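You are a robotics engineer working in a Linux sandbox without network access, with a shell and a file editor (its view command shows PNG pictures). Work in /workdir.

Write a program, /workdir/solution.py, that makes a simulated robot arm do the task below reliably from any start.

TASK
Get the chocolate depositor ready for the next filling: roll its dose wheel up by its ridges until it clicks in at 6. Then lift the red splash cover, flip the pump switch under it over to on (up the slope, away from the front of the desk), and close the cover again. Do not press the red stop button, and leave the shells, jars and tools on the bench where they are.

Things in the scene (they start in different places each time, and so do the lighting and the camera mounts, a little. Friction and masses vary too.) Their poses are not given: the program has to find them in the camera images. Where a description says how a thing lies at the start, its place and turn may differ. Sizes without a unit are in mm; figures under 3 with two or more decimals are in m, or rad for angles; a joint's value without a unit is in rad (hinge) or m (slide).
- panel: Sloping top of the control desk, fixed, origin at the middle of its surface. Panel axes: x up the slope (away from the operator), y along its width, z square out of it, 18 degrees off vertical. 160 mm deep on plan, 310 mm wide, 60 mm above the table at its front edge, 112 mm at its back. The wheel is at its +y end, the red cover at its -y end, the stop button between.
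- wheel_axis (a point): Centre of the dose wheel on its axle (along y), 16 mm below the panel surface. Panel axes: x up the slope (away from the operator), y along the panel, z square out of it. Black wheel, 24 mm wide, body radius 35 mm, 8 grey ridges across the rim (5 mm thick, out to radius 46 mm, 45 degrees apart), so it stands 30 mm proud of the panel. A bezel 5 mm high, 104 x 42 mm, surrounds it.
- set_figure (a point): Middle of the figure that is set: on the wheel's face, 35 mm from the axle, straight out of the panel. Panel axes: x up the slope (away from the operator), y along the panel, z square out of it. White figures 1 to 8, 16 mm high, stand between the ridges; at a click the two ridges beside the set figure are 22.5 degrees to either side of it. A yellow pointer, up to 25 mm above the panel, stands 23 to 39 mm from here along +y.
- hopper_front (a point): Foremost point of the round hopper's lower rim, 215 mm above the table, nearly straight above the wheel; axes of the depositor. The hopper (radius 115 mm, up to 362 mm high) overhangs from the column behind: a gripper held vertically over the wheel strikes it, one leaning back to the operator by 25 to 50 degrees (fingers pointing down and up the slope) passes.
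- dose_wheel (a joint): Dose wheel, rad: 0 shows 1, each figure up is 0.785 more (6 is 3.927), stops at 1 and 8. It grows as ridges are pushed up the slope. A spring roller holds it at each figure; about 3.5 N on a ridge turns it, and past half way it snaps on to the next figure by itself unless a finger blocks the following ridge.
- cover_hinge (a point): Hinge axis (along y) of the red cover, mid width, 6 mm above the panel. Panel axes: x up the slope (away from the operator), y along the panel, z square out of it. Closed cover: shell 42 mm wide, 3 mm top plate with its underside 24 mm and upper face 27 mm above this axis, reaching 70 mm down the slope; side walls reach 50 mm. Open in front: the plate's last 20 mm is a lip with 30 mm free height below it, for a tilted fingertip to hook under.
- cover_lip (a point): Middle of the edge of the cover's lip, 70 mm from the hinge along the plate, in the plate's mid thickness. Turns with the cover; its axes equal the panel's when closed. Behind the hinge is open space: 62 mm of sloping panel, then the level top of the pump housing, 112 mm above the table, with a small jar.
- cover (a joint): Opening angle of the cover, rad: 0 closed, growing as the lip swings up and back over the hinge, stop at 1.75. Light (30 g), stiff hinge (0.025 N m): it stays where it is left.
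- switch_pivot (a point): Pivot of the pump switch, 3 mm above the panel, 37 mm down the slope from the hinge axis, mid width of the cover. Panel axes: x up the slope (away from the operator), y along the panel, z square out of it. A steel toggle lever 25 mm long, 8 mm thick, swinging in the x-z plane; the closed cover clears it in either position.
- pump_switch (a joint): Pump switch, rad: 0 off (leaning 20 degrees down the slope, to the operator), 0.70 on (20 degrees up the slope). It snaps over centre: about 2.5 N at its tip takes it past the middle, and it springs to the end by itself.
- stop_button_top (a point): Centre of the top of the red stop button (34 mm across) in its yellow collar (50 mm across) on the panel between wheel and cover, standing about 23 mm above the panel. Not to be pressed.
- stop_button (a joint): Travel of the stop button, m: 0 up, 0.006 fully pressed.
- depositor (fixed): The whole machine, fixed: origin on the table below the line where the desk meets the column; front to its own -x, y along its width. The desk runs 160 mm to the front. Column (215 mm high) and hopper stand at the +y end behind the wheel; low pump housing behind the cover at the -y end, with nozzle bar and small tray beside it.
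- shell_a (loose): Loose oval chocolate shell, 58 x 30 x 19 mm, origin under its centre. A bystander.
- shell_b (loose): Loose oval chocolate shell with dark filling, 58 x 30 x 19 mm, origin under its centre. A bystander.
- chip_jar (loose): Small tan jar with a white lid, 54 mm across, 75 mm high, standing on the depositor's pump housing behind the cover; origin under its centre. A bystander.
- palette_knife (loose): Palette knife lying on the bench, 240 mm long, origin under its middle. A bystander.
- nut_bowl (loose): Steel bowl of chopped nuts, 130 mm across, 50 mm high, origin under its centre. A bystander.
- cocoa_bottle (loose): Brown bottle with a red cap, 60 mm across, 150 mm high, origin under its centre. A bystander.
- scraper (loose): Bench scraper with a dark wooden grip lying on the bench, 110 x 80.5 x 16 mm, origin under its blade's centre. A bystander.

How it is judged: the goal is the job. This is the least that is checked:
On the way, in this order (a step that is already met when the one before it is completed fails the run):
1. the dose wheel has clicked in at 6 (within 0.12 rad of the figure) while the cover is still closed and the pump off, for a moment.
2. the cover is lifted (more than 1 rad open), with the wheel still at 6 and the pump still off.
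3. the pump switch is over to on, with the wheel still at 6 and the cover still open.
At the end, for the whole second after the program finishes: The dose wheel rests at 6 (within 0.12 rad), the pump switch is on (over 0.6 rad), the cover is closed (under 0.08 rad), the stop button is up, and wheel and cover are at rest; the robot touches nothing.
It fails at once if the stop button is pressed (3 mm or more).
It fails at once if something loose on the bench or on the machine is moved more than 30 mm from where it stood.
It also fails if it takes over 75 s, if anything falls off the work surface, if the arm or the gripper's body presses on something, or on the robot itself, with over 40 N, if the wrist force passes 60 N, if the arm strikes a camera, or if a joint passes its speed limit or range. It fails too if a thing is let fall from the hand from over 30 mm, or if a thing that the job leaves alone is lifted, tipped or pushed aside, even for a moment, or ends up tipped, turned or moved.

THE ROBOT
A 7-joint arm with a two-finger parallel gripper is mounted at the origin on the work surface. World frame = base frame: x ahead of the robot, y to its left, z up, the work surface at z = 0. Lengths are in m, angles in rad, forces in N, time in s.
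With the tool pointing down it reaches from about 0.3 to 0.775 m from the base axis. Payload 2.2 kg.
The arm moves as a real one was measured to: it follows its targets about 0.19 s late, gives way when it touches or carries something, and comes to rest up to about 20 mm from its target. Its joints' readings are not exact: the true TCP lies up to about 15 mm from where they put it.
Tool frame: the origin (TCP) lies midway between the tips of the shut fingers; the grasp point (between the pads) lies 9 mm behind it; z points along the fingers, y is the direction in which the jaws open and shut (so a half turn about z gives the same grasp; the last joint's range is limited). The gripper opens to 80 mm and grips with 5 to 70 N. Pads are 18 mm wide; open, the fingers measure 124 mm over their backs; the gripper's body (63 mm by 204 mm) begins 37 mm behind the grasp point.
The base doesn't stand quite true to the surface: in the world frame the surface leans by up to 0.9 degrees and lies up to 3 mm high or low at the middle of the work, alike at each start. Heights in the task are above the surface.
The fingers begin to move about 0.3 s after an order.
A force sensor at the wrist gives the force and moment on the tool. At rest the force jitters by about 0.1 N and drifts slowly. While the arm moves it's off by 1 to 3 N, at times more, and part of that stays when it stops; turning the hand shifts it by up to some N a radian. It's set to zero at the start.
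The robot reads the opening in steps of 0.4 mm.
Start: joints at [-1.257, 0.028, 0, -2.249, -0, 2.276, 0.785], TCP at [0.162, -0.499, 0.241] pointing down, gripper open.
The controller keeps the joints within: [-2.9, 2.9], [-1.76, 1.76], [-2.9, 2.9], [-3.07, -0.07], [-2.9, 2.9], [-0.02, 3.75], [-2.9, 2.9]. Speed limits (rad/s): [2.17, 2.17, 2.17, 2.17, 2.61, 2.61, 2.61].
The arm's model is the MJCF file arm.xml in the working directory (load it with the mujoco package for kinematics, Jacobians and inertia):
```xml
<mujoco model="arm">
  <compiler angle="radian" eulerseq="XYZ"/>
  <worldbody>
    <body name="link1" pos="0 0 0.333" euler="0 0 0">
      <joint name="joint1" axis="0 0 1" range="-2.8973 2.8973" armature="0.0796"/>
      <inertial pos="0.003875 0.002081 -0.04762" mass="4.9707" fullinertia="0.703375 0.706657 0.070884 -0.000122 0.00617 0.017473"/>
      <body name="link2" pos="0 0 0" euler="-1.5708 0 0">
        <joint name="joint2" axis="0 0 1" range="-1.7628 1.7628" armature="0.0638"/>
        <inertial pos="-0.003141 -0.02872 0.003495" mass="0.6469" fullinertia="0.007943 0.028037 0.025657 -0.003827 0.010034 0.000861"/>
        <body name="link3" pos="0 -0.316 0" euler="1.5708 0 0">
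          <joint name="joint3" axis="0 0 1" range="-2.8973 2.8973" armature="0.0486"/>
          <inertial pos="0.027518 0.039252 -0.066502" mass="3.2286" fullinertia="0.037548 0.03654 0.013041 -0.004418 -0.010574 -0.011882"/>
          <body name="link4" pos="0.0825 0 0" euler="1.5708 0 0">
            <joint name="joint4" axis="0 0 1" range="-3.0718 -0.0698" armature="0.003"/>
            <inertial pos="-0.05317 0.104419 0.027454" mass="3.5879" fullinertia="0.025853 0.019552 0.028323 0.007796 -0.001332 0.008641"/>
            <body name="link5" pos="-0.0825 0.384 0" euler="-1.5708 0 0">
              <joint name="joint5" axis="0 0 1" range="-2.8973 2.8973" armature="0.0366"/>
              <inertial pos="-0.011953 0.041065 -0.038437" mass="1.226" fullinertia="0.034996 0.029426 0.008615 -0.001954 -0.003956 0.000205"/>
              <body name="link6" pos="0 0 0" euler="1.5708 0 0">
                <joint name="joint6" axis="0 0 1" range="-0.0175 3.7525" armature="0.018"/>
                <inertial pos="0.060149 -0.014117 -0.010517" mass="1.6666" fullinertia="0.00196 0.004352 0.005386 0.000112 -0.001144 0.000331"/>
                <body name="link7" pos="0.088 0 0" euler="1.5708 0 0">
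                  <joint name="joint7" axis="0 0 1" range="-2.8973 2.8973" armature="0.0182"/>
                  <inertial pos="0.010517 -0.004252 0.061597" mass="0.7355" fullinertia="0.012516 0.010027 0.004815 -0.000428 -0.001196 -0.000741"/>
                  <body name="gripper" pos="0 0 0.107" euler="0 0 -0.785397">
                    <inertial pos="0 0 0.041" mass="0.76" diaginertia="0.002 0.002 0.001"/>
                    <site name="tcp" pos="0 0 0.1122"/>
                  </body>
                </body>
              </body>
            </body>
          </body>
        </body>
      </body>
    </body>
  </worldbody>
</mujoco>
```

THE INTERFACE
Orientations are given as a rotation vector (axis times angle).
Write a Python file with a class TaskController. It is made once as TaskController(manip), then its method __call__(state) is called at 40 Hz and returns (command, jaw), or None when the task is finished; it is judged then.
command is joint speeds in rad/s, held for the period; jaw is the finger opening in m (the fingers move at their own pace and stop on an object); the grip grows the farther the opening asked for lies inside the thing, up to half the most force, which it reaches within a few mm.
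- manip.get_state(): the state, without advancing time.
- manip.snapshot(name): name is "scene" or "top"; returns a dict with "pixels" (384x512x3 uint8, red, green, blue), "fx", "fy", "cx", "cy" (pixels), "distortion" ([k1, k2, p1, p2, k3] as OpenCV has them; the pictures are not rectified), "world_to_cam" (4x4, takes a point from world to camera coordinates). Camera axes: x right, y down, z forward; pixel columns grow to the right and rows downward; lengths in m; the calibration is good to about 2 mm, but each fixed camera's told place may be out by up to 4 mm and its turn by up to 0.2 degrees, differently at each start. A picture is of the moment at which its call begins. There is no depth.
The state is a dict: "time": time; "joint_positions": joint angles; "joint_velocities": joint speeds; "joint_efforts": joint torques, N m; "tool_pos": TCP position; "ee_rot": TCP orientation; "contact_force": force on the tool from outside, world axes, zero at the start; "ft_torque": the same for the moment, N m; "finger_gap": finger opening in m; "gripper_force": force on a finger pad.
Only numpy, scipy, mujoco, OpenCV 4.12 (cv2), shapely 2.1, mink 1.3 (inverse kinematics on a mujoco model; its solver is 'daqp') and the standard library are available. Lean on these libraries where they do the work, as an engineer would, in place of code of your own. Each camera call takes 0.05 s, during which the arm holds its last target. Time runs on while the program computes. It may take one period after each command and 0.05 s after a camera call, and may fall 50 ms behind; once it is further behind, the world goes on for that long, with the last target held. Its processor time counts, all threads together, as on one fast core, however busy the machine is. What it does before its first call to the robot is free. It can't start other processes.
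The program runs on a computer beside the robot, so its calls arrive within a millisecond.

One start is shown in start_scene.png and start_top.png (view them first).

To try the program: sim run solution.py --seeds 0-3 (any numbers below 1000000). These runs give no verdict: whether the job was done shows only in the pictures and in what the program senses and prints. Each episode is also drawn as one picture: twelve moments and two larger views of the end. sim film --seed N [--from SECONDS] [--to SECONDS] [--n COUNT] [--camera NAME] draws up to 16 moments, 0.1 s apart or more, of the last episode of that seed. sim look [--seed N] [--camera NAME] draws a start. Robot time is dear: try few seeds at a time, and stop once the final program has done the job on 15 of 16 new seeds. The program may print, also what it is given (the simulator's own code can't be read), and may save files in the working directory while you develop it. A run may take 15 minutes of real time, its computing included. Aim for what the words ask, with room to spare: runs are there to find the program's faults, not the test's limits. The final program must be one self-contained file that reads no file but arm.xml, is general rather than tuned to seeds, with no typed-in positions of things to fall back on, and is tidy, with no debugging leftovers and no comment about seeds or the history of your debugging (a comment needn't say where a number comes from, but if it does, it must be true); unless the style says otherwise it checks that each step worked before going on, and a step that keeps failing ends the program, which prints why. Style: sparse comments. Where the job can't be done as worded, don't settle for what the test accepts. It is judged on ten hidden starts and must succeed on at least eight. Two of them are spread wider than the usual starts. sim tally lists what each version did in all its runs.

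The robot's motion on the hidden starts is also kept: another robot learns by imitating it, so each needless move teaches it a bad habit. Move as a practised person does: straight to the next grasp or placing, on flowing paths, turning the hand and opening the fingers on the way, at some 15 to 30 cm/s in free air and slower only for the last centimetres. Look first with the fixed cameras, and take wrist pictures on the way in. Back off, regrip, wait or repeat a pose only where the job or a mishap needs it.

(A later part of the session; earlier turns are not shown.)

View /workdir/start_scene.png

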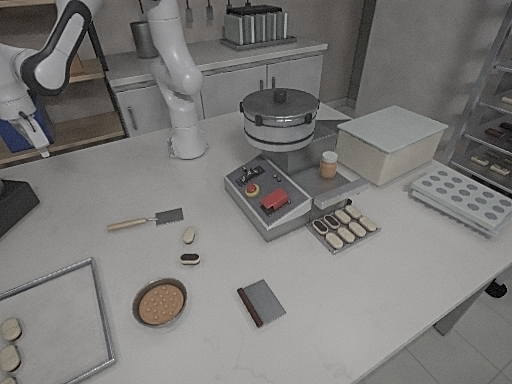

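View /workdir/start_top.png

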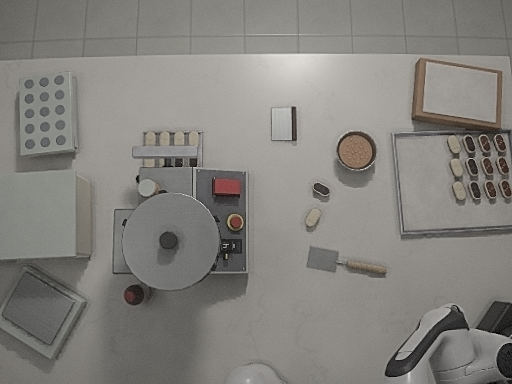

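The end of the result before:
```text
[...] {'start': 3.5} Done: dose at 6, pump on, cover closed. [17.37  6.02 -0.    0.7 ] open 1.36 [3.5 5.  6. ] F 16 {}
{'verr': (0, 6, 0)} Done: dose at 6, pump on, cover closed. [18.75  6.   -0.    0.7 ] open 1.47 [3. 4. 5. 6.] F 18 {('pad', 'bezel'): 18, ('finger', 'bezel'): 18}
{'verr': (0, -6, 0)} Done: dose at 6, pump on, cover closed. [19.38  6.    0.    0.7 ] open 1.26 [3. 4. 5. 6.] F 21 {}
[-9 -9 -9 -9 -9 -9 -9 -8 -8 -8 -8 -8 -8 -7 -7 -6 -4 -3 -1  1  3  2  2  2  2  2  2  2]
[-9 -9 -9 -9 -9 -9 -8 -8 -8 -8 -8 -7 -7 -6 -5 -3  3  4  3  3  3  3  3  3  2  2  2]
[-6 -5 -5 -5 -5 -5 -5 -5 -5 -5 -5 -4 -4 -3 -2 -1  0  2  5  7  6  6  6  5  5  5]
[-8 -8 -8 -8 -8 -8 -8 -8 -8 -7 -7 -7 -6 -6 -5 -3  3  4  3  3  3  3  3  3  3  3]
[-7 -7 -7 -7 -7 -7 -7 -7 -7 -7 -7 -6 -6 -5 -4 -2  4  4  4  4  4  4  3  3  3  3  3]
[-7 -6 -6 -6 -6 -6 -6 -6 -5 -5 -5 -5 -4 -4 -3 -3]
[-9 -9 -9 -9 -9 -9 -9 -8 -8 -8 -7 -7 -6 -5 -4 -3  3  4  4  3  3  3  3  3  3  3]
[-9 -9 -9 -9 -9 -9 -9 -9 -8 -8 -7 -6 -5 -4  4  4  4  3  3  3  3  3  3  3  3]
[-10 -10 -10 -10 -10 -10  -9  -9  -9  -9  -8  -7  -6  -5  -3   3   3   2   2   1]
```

```bash
cd /workdir; md5sum solution.py; sim run solution.py --seeds 1000-1003; sim film --seed 1000 --from 15 --to 15.2 --n 1 --camera scene; python -c "
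import cv2,glob
for f in sorted(glob.glob('pics/part_1000*')+glob.glob('pics/film_*_1000.png')): print(f,cv2.imread(f).shape)"
```

```text
abdabe3628f07cc32113180570c1fe02  solution.py
seed 1000: ran (20.32 s)
  peaks (forces smoothed over 0.04 s; joint_speed as a share of its limit): {'wrist_N': 9.56, 'joint_speed': 0.28}
  printed:
    Done: dose at 6, pump on, cover closed.
seed 1001: ran (22.02 s)
  peaks (forces smoothed over 0.04 s; joint_speed as a share of its limit): {'wrist_N': 8.89, 'joint_speed': 0.28}
  printed:
    Done: dose at 6, pump on, cover closed.
seed 1002: ran (20.25 s)
  peaks (forces smoothed over 0.04 s; joint_speed as a share of its limit): {'wrist_N': 15.86, 'joint_speed': 0.29}
  printed:
    Done: dose at 6, pump on, cover closed.
seed 1003: ran (20.55 s)
  peaks (forces smoothed over 0.04 s; joint_speed as a share of its limit): {'wrist_N': 9.19, 'joint_speed': 0.29}
  printed:
    Done: dose at 6, pump on, cover closed.
seed 1000 drawn, picture: /workdir/pics/film_30_1000.png
seed 1001 drawn, picture: /workdir/pics/film_30_1001.png
seed 1002 drawn, picture: /workdir/pics/film_30_1002.png
seed 1003 drawn, picture: /workdir/pics/film_30_1003.png
4 run
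picture: /workdir/pics/part_1_1000.png
pics/film_30_1000.png (1125, 1200, 3)
```

View /workdir/pics/film_30_1001.png

View /workdir/pics/part_1_1000.png

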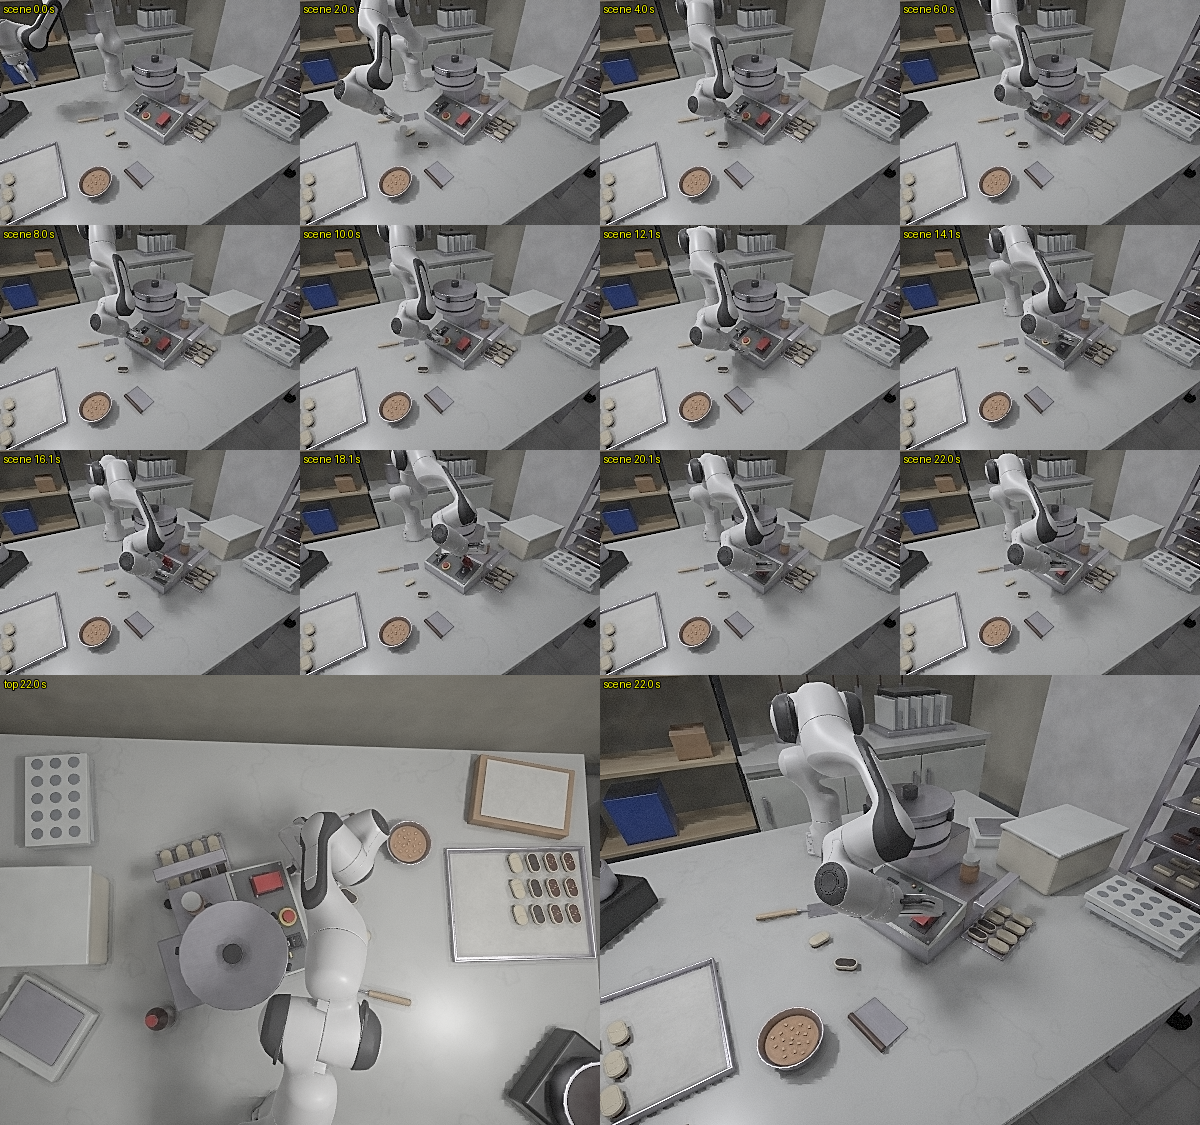

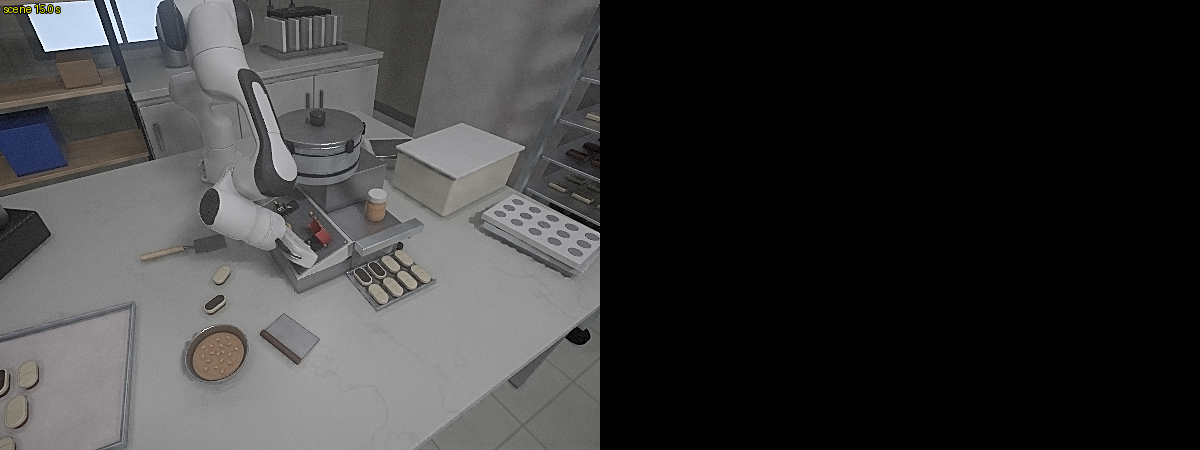

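```bash
cd /workdir; for r in 1004-1007 1008-1011 1012-1015; do sim run solution.py --seeds $r | tee -a dev/final.txt | grep -v "drawn\|printed" | sed 's/(forces.*limit)//'; grep -q Stopped dev/final.txt && break; done
```

```text
seed 1004: ran (22.15 s)
  peaks : {'wrist_N': 9.02, 'joint_speed': 0.31}
    Done: dose at 6, pump on, cover closed.
seed 1005: ran (22.32 s)
  peaks : {'wrist_N': 13.05, 'joint_speed': 0.3}
    Done: dose at 6, pump on, cover closed.
seed 1006: ran (20.5 s)
  peaks : {'wrist_N': 11.82, 'joint_speed': 0.3}
    Done: dose at 6, pump on, cover closed.
seed 1007: ran (20.57 s)
  peaks : {'wrist_N': 12.7, 'joint_speed': 0.35}
    Done: dose at 6, pump on, cover closed.
4 run
seed 1008: ran (18.62 s)
  peaks : {'wrist_N': 8.98, 'joint_speed': 0.26}
    Done: dose at 6, pump on, cover closed.
seed 1009: ran (18.6 s)
  peaks : {'wrist_N': 9.15, 'joint_speed': 0.41}
    Done: dose at 6, pump on, cover closed.
seed 1010: ran (21.96 s, 0.06 s of it while the program computed)
  peaks : {'wrist_N': 7.53, 'joint_speed': 0.3}
    Done: dose at 6, pump on, cover closed.
seed 1011: ran (18.82 s, 0.05 s of it while the program computed)
  peaks : {'wrist_N': 9.42, 'joint_speed': 0.28}
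    Done: dose at 6, pump on, cover closed.
4 run
seed 1012: ran (22.22 s, 0.05 s of it while the program computed)
  peaks : {'wrist_N': 8.69, 'joint_speed': 0.33}
    Done: dose at 6, pump on, cover closed.
seed 1013: ran (20.77 s, 0.15 s of it while the program computed)
  peaks : {'wrist_N': 9.27, 'joint_speed': 0.42}
    Done: dose at 6, pump on, cover closed.
seed 1014: ran (18.5 s)
  peaks : {'wrist_N': 9.25, 'joint_speed': 0.29}
    Done: dose at 6, pump on, cover closed.
seed 1015: ran (19.0 s)
  peaks : {'wrist_N': 9.96, 'joint_speed': 0.29}
    Done: dose at 6, pump on, cover closed.
4 run
```

```bash
cd /workdir; cat > dev/sheet.py <<'E'
import re,subprocess,glob,cv2,numpy as np
T={1000:20.32,1001:22.02,1002:20.25,1003:20.55}; T.update({int(a):float(b) for a,b in re.findall(r'seed (\d+): ran \(([\d.]+)',open('dev/final.txt').read())})
def frame(s,t,c):
    f=subprocess.run(f'sim film --seed {s} --from {t:.1f} --to {t+.1:.1f} --n 1 --camera {c}',shell=True,capture_output=True,text=True).stdout.split()[-1]; return cv2.imread(f)[:450,:600]
def red(im,box):
    b,g,r=cv2.split(im.astype(float)); m=((r-g-1.5*abs(g-b))/(r+20)>.12).astype('uint8'); k=np.zeros_like(m); k[box]=1
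    n,l,st,ce=cv2.connectedComponentsWithStats(m*k); return ce[1+st[1:,4].argmax()].astype(int)
def crop(im,x,y,w,h,z,k): return cv2.resize((im[y:y+h,x:x+w]*k).clip(0,255).astype('uint8'),(z,400),interpolation=cv2.INTER_CUBIC)
R=[]
for s,t in sorted(T.items()):
    a=frame(s,t-4.05,'scene'); x,y=red(a,np.s_[190:300,240:400]); e=cv2.imread(glob.glob(f'pics/film_*_{s}.png')[0])[675:,:600]; u,v=red(e,np.s_[130:270,170:380])
    im=np.hstack([crop(a,x-32,y-20,40,50,320,1.7),crop(e,u-35,v-20,72,110,262,1.4)]); cv2.putText(im,str(s),(4,20),0,.7,(0,255,255),2); R.append(im)
for i in (0,1): cv2.imwrite(f'/tmp/s{i}.png',np.vstack([np.hstack((R[8*i:8*i+8]+[R[0]*0])[j:j+3]) for j in (0,3,6)]))
E
python dev/sheet.py
```

View /tmp/s0.png

View /tmp/s1.png

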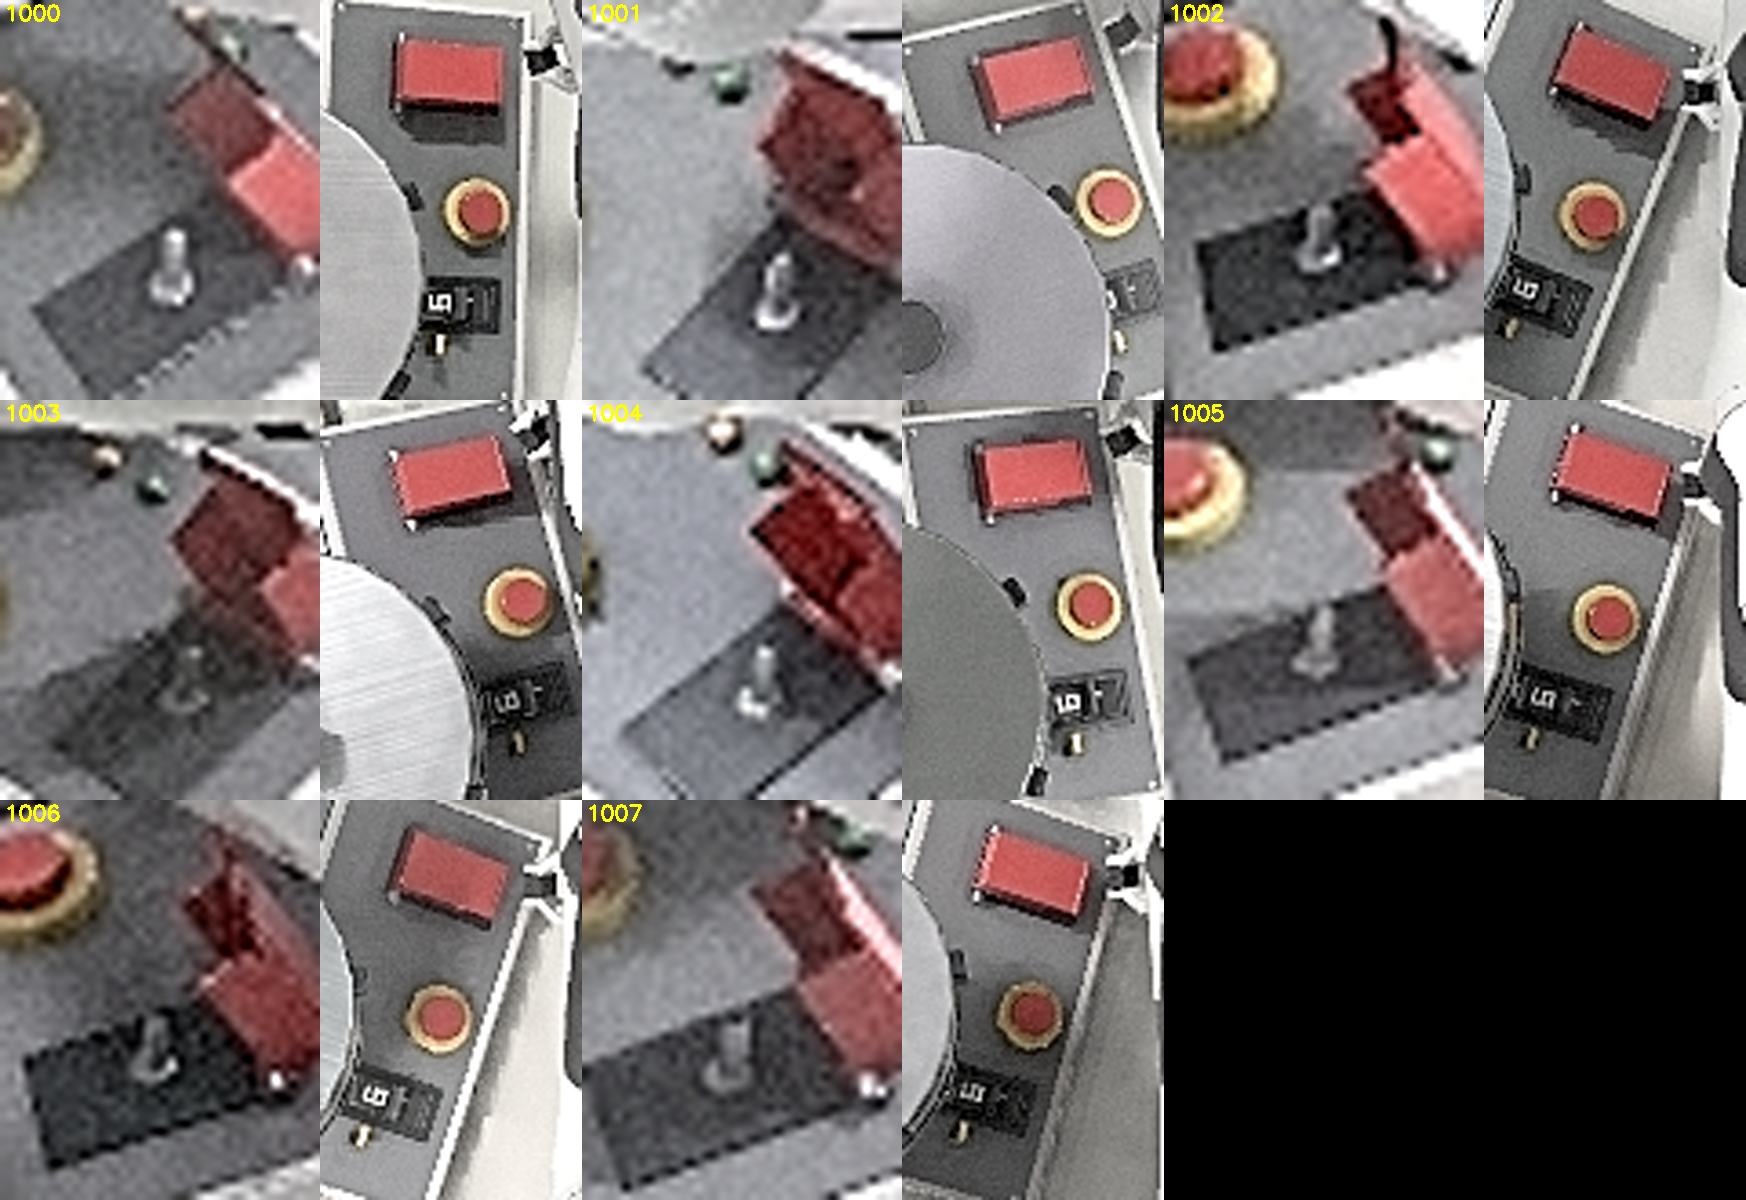

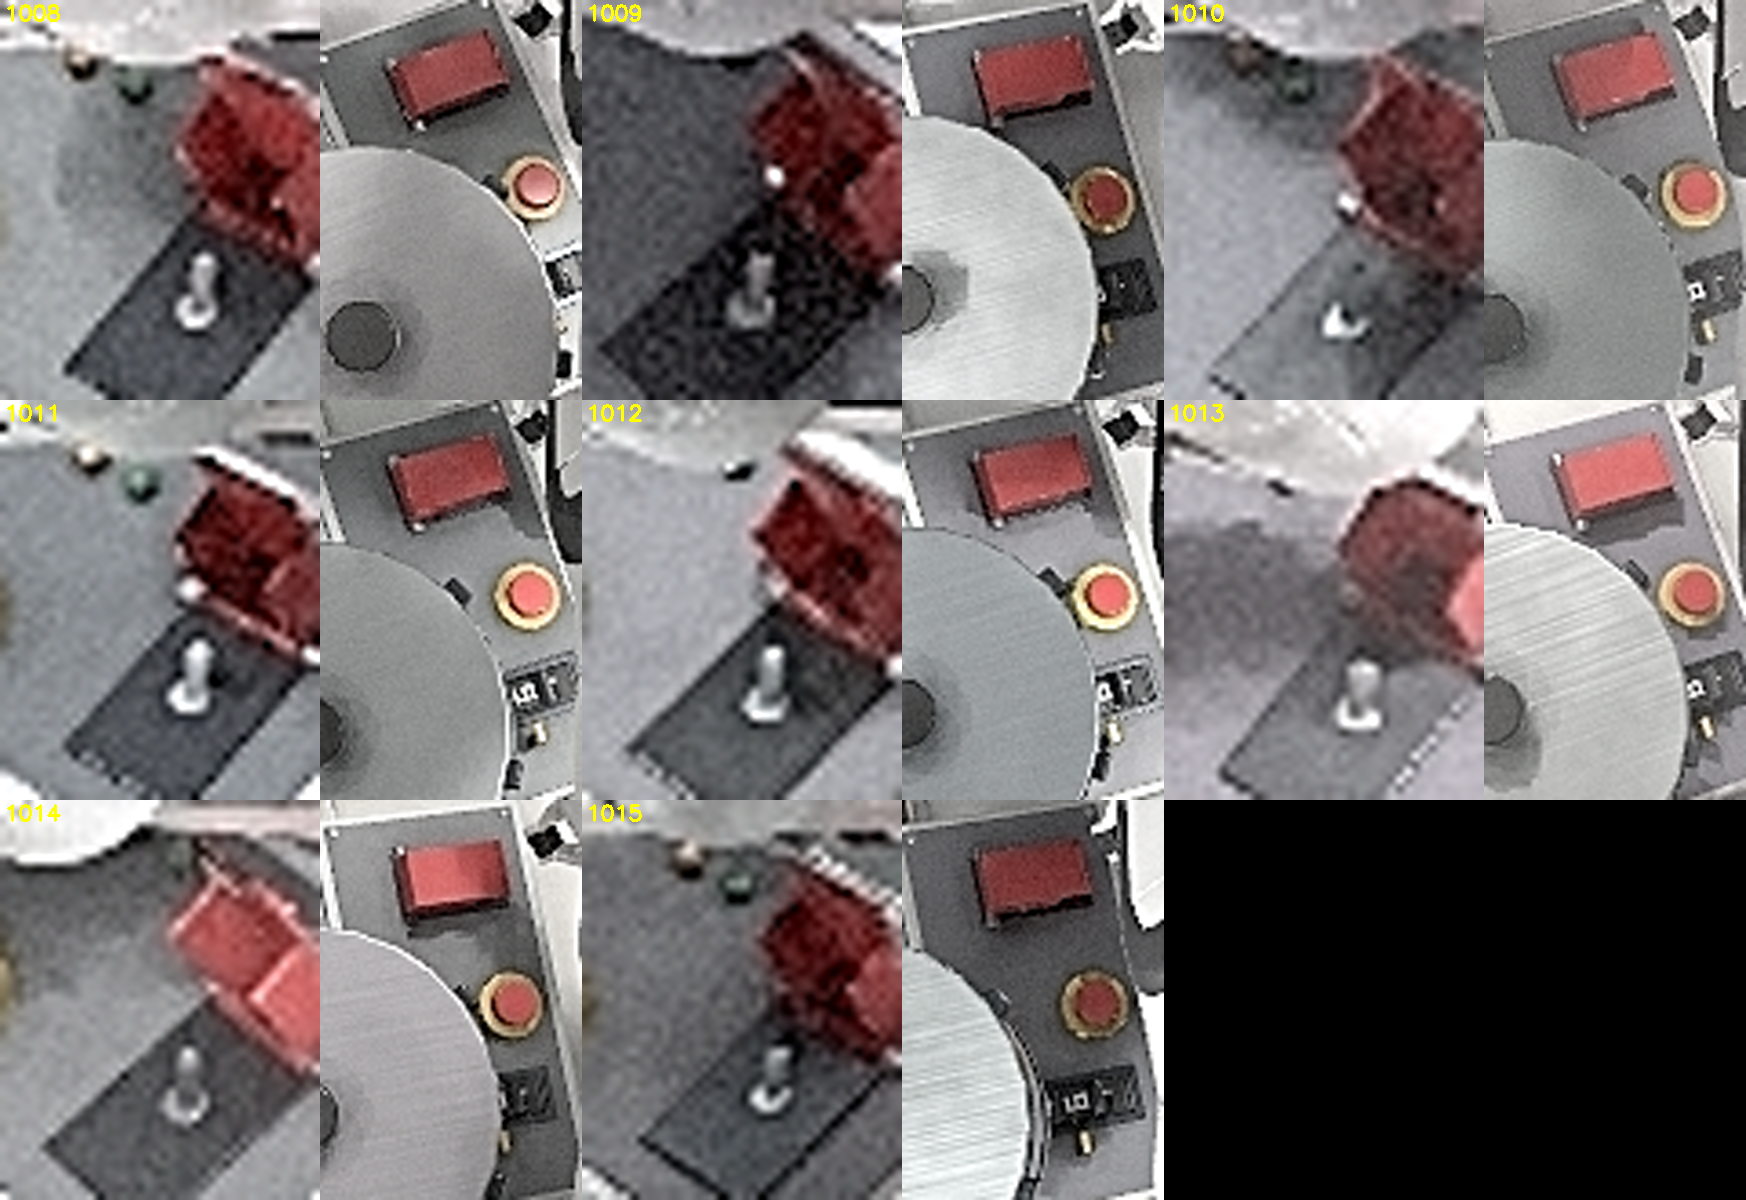

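```bash
cd /workdir; md5sum solution.py; sim tally | cut -c1-200; grep -n "open(\|seed\|print(" solution.py
```

```text
abdabe3628f07cc32113180570c1fe02  solution.py
version 1, dev/capture.py: 1 runs, on seeds 0; peak wrist force 0 N, highest fall 0 mm, largest shift of a thing to be left alone 0 mm
version 2, dev/capture.py: 15 runs, on seeds 1-15; peak wrist force 0 N, highest fall 0 mm, largest shift of a thing to be left alone 0 mm
version 3, dev/explore.py: 1 runs, on seeds 0; peak wrist force 1 N, highest fall 0 mm, largest shift of a thing to be left alone 0 mm
version 4, dev/try.py: 1 runs, on seeds 0; peak wrist force 10 N, highest fall 0 mm, largest shift of a thing to be left alone 0 mm
version 5, dev/try.py: 4 runs, on seeds 3-6; peak wrist force 11 N, highest fall 0 mm, largest shift of a thing to be left alone 0 mm
version 6, dev/try.py: 4 runs, on seeds 4,11,80,118; peak wrist force 12 N, highest fall 0 mm, largest shift of a thing to be left alone 0 mm
version 7, solution.py as it stands: 16 runs, on seeds 1000-1015; peak wrist force 16 N, highest fall 0 mm, largest shift of a thing to be left alone 0 mm
611:            print(f'Stopped: {failure}.')
620:        print('Done: dose at 6, pump on, cover closed.')
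```

```bash
cd /workdir && md5sum solution.py && sim tally | tail -30
```

```text
abdabe3628f07cc32113180570c1fe02  solution.py
version 1, dev/capture.py: 1 runs, on seeds 0; peak wrist force 0 N, highest fall 0 mm, largest shift of a thing to be left alone 0 mm
version 2, dev/capture.py: 15 runs, on seeds 1-15; peak wrist force 0 N, highest fall 0 mm, largest shift of a thing to be left alone 0 mm
version 3, dev/explore.py: 1 runs, on seeds 0; peak wrist force 1 N, highest fall 0 mm, largest shift of a thing to be left alone 0 mm
version 4, dev/try.py: 1 runs, on seeds 0; peak wrist force 10 N, highest fall 0 mm, largest shift of a thing to be left alone 0 mm
version 5, dev/try.py: 4 runs, on seeds 3-6; peak wrist force 11 N, highest fall 0 mm, largest shift of a thing to be left alone 0 mm
version 6, dev/try.py: 4 runs, on seeds 4,11,80,118; peak wrist force 12 N, highest fall 0 mm, largest shift of a thing to be left alone 0 mm
version 7, solution.py as it stands: 16 runs, on seeds 1000-1015; peak wrist force 16 N, highest fall 0 mm, largest shift of a thing to be left alone 0 mm
```

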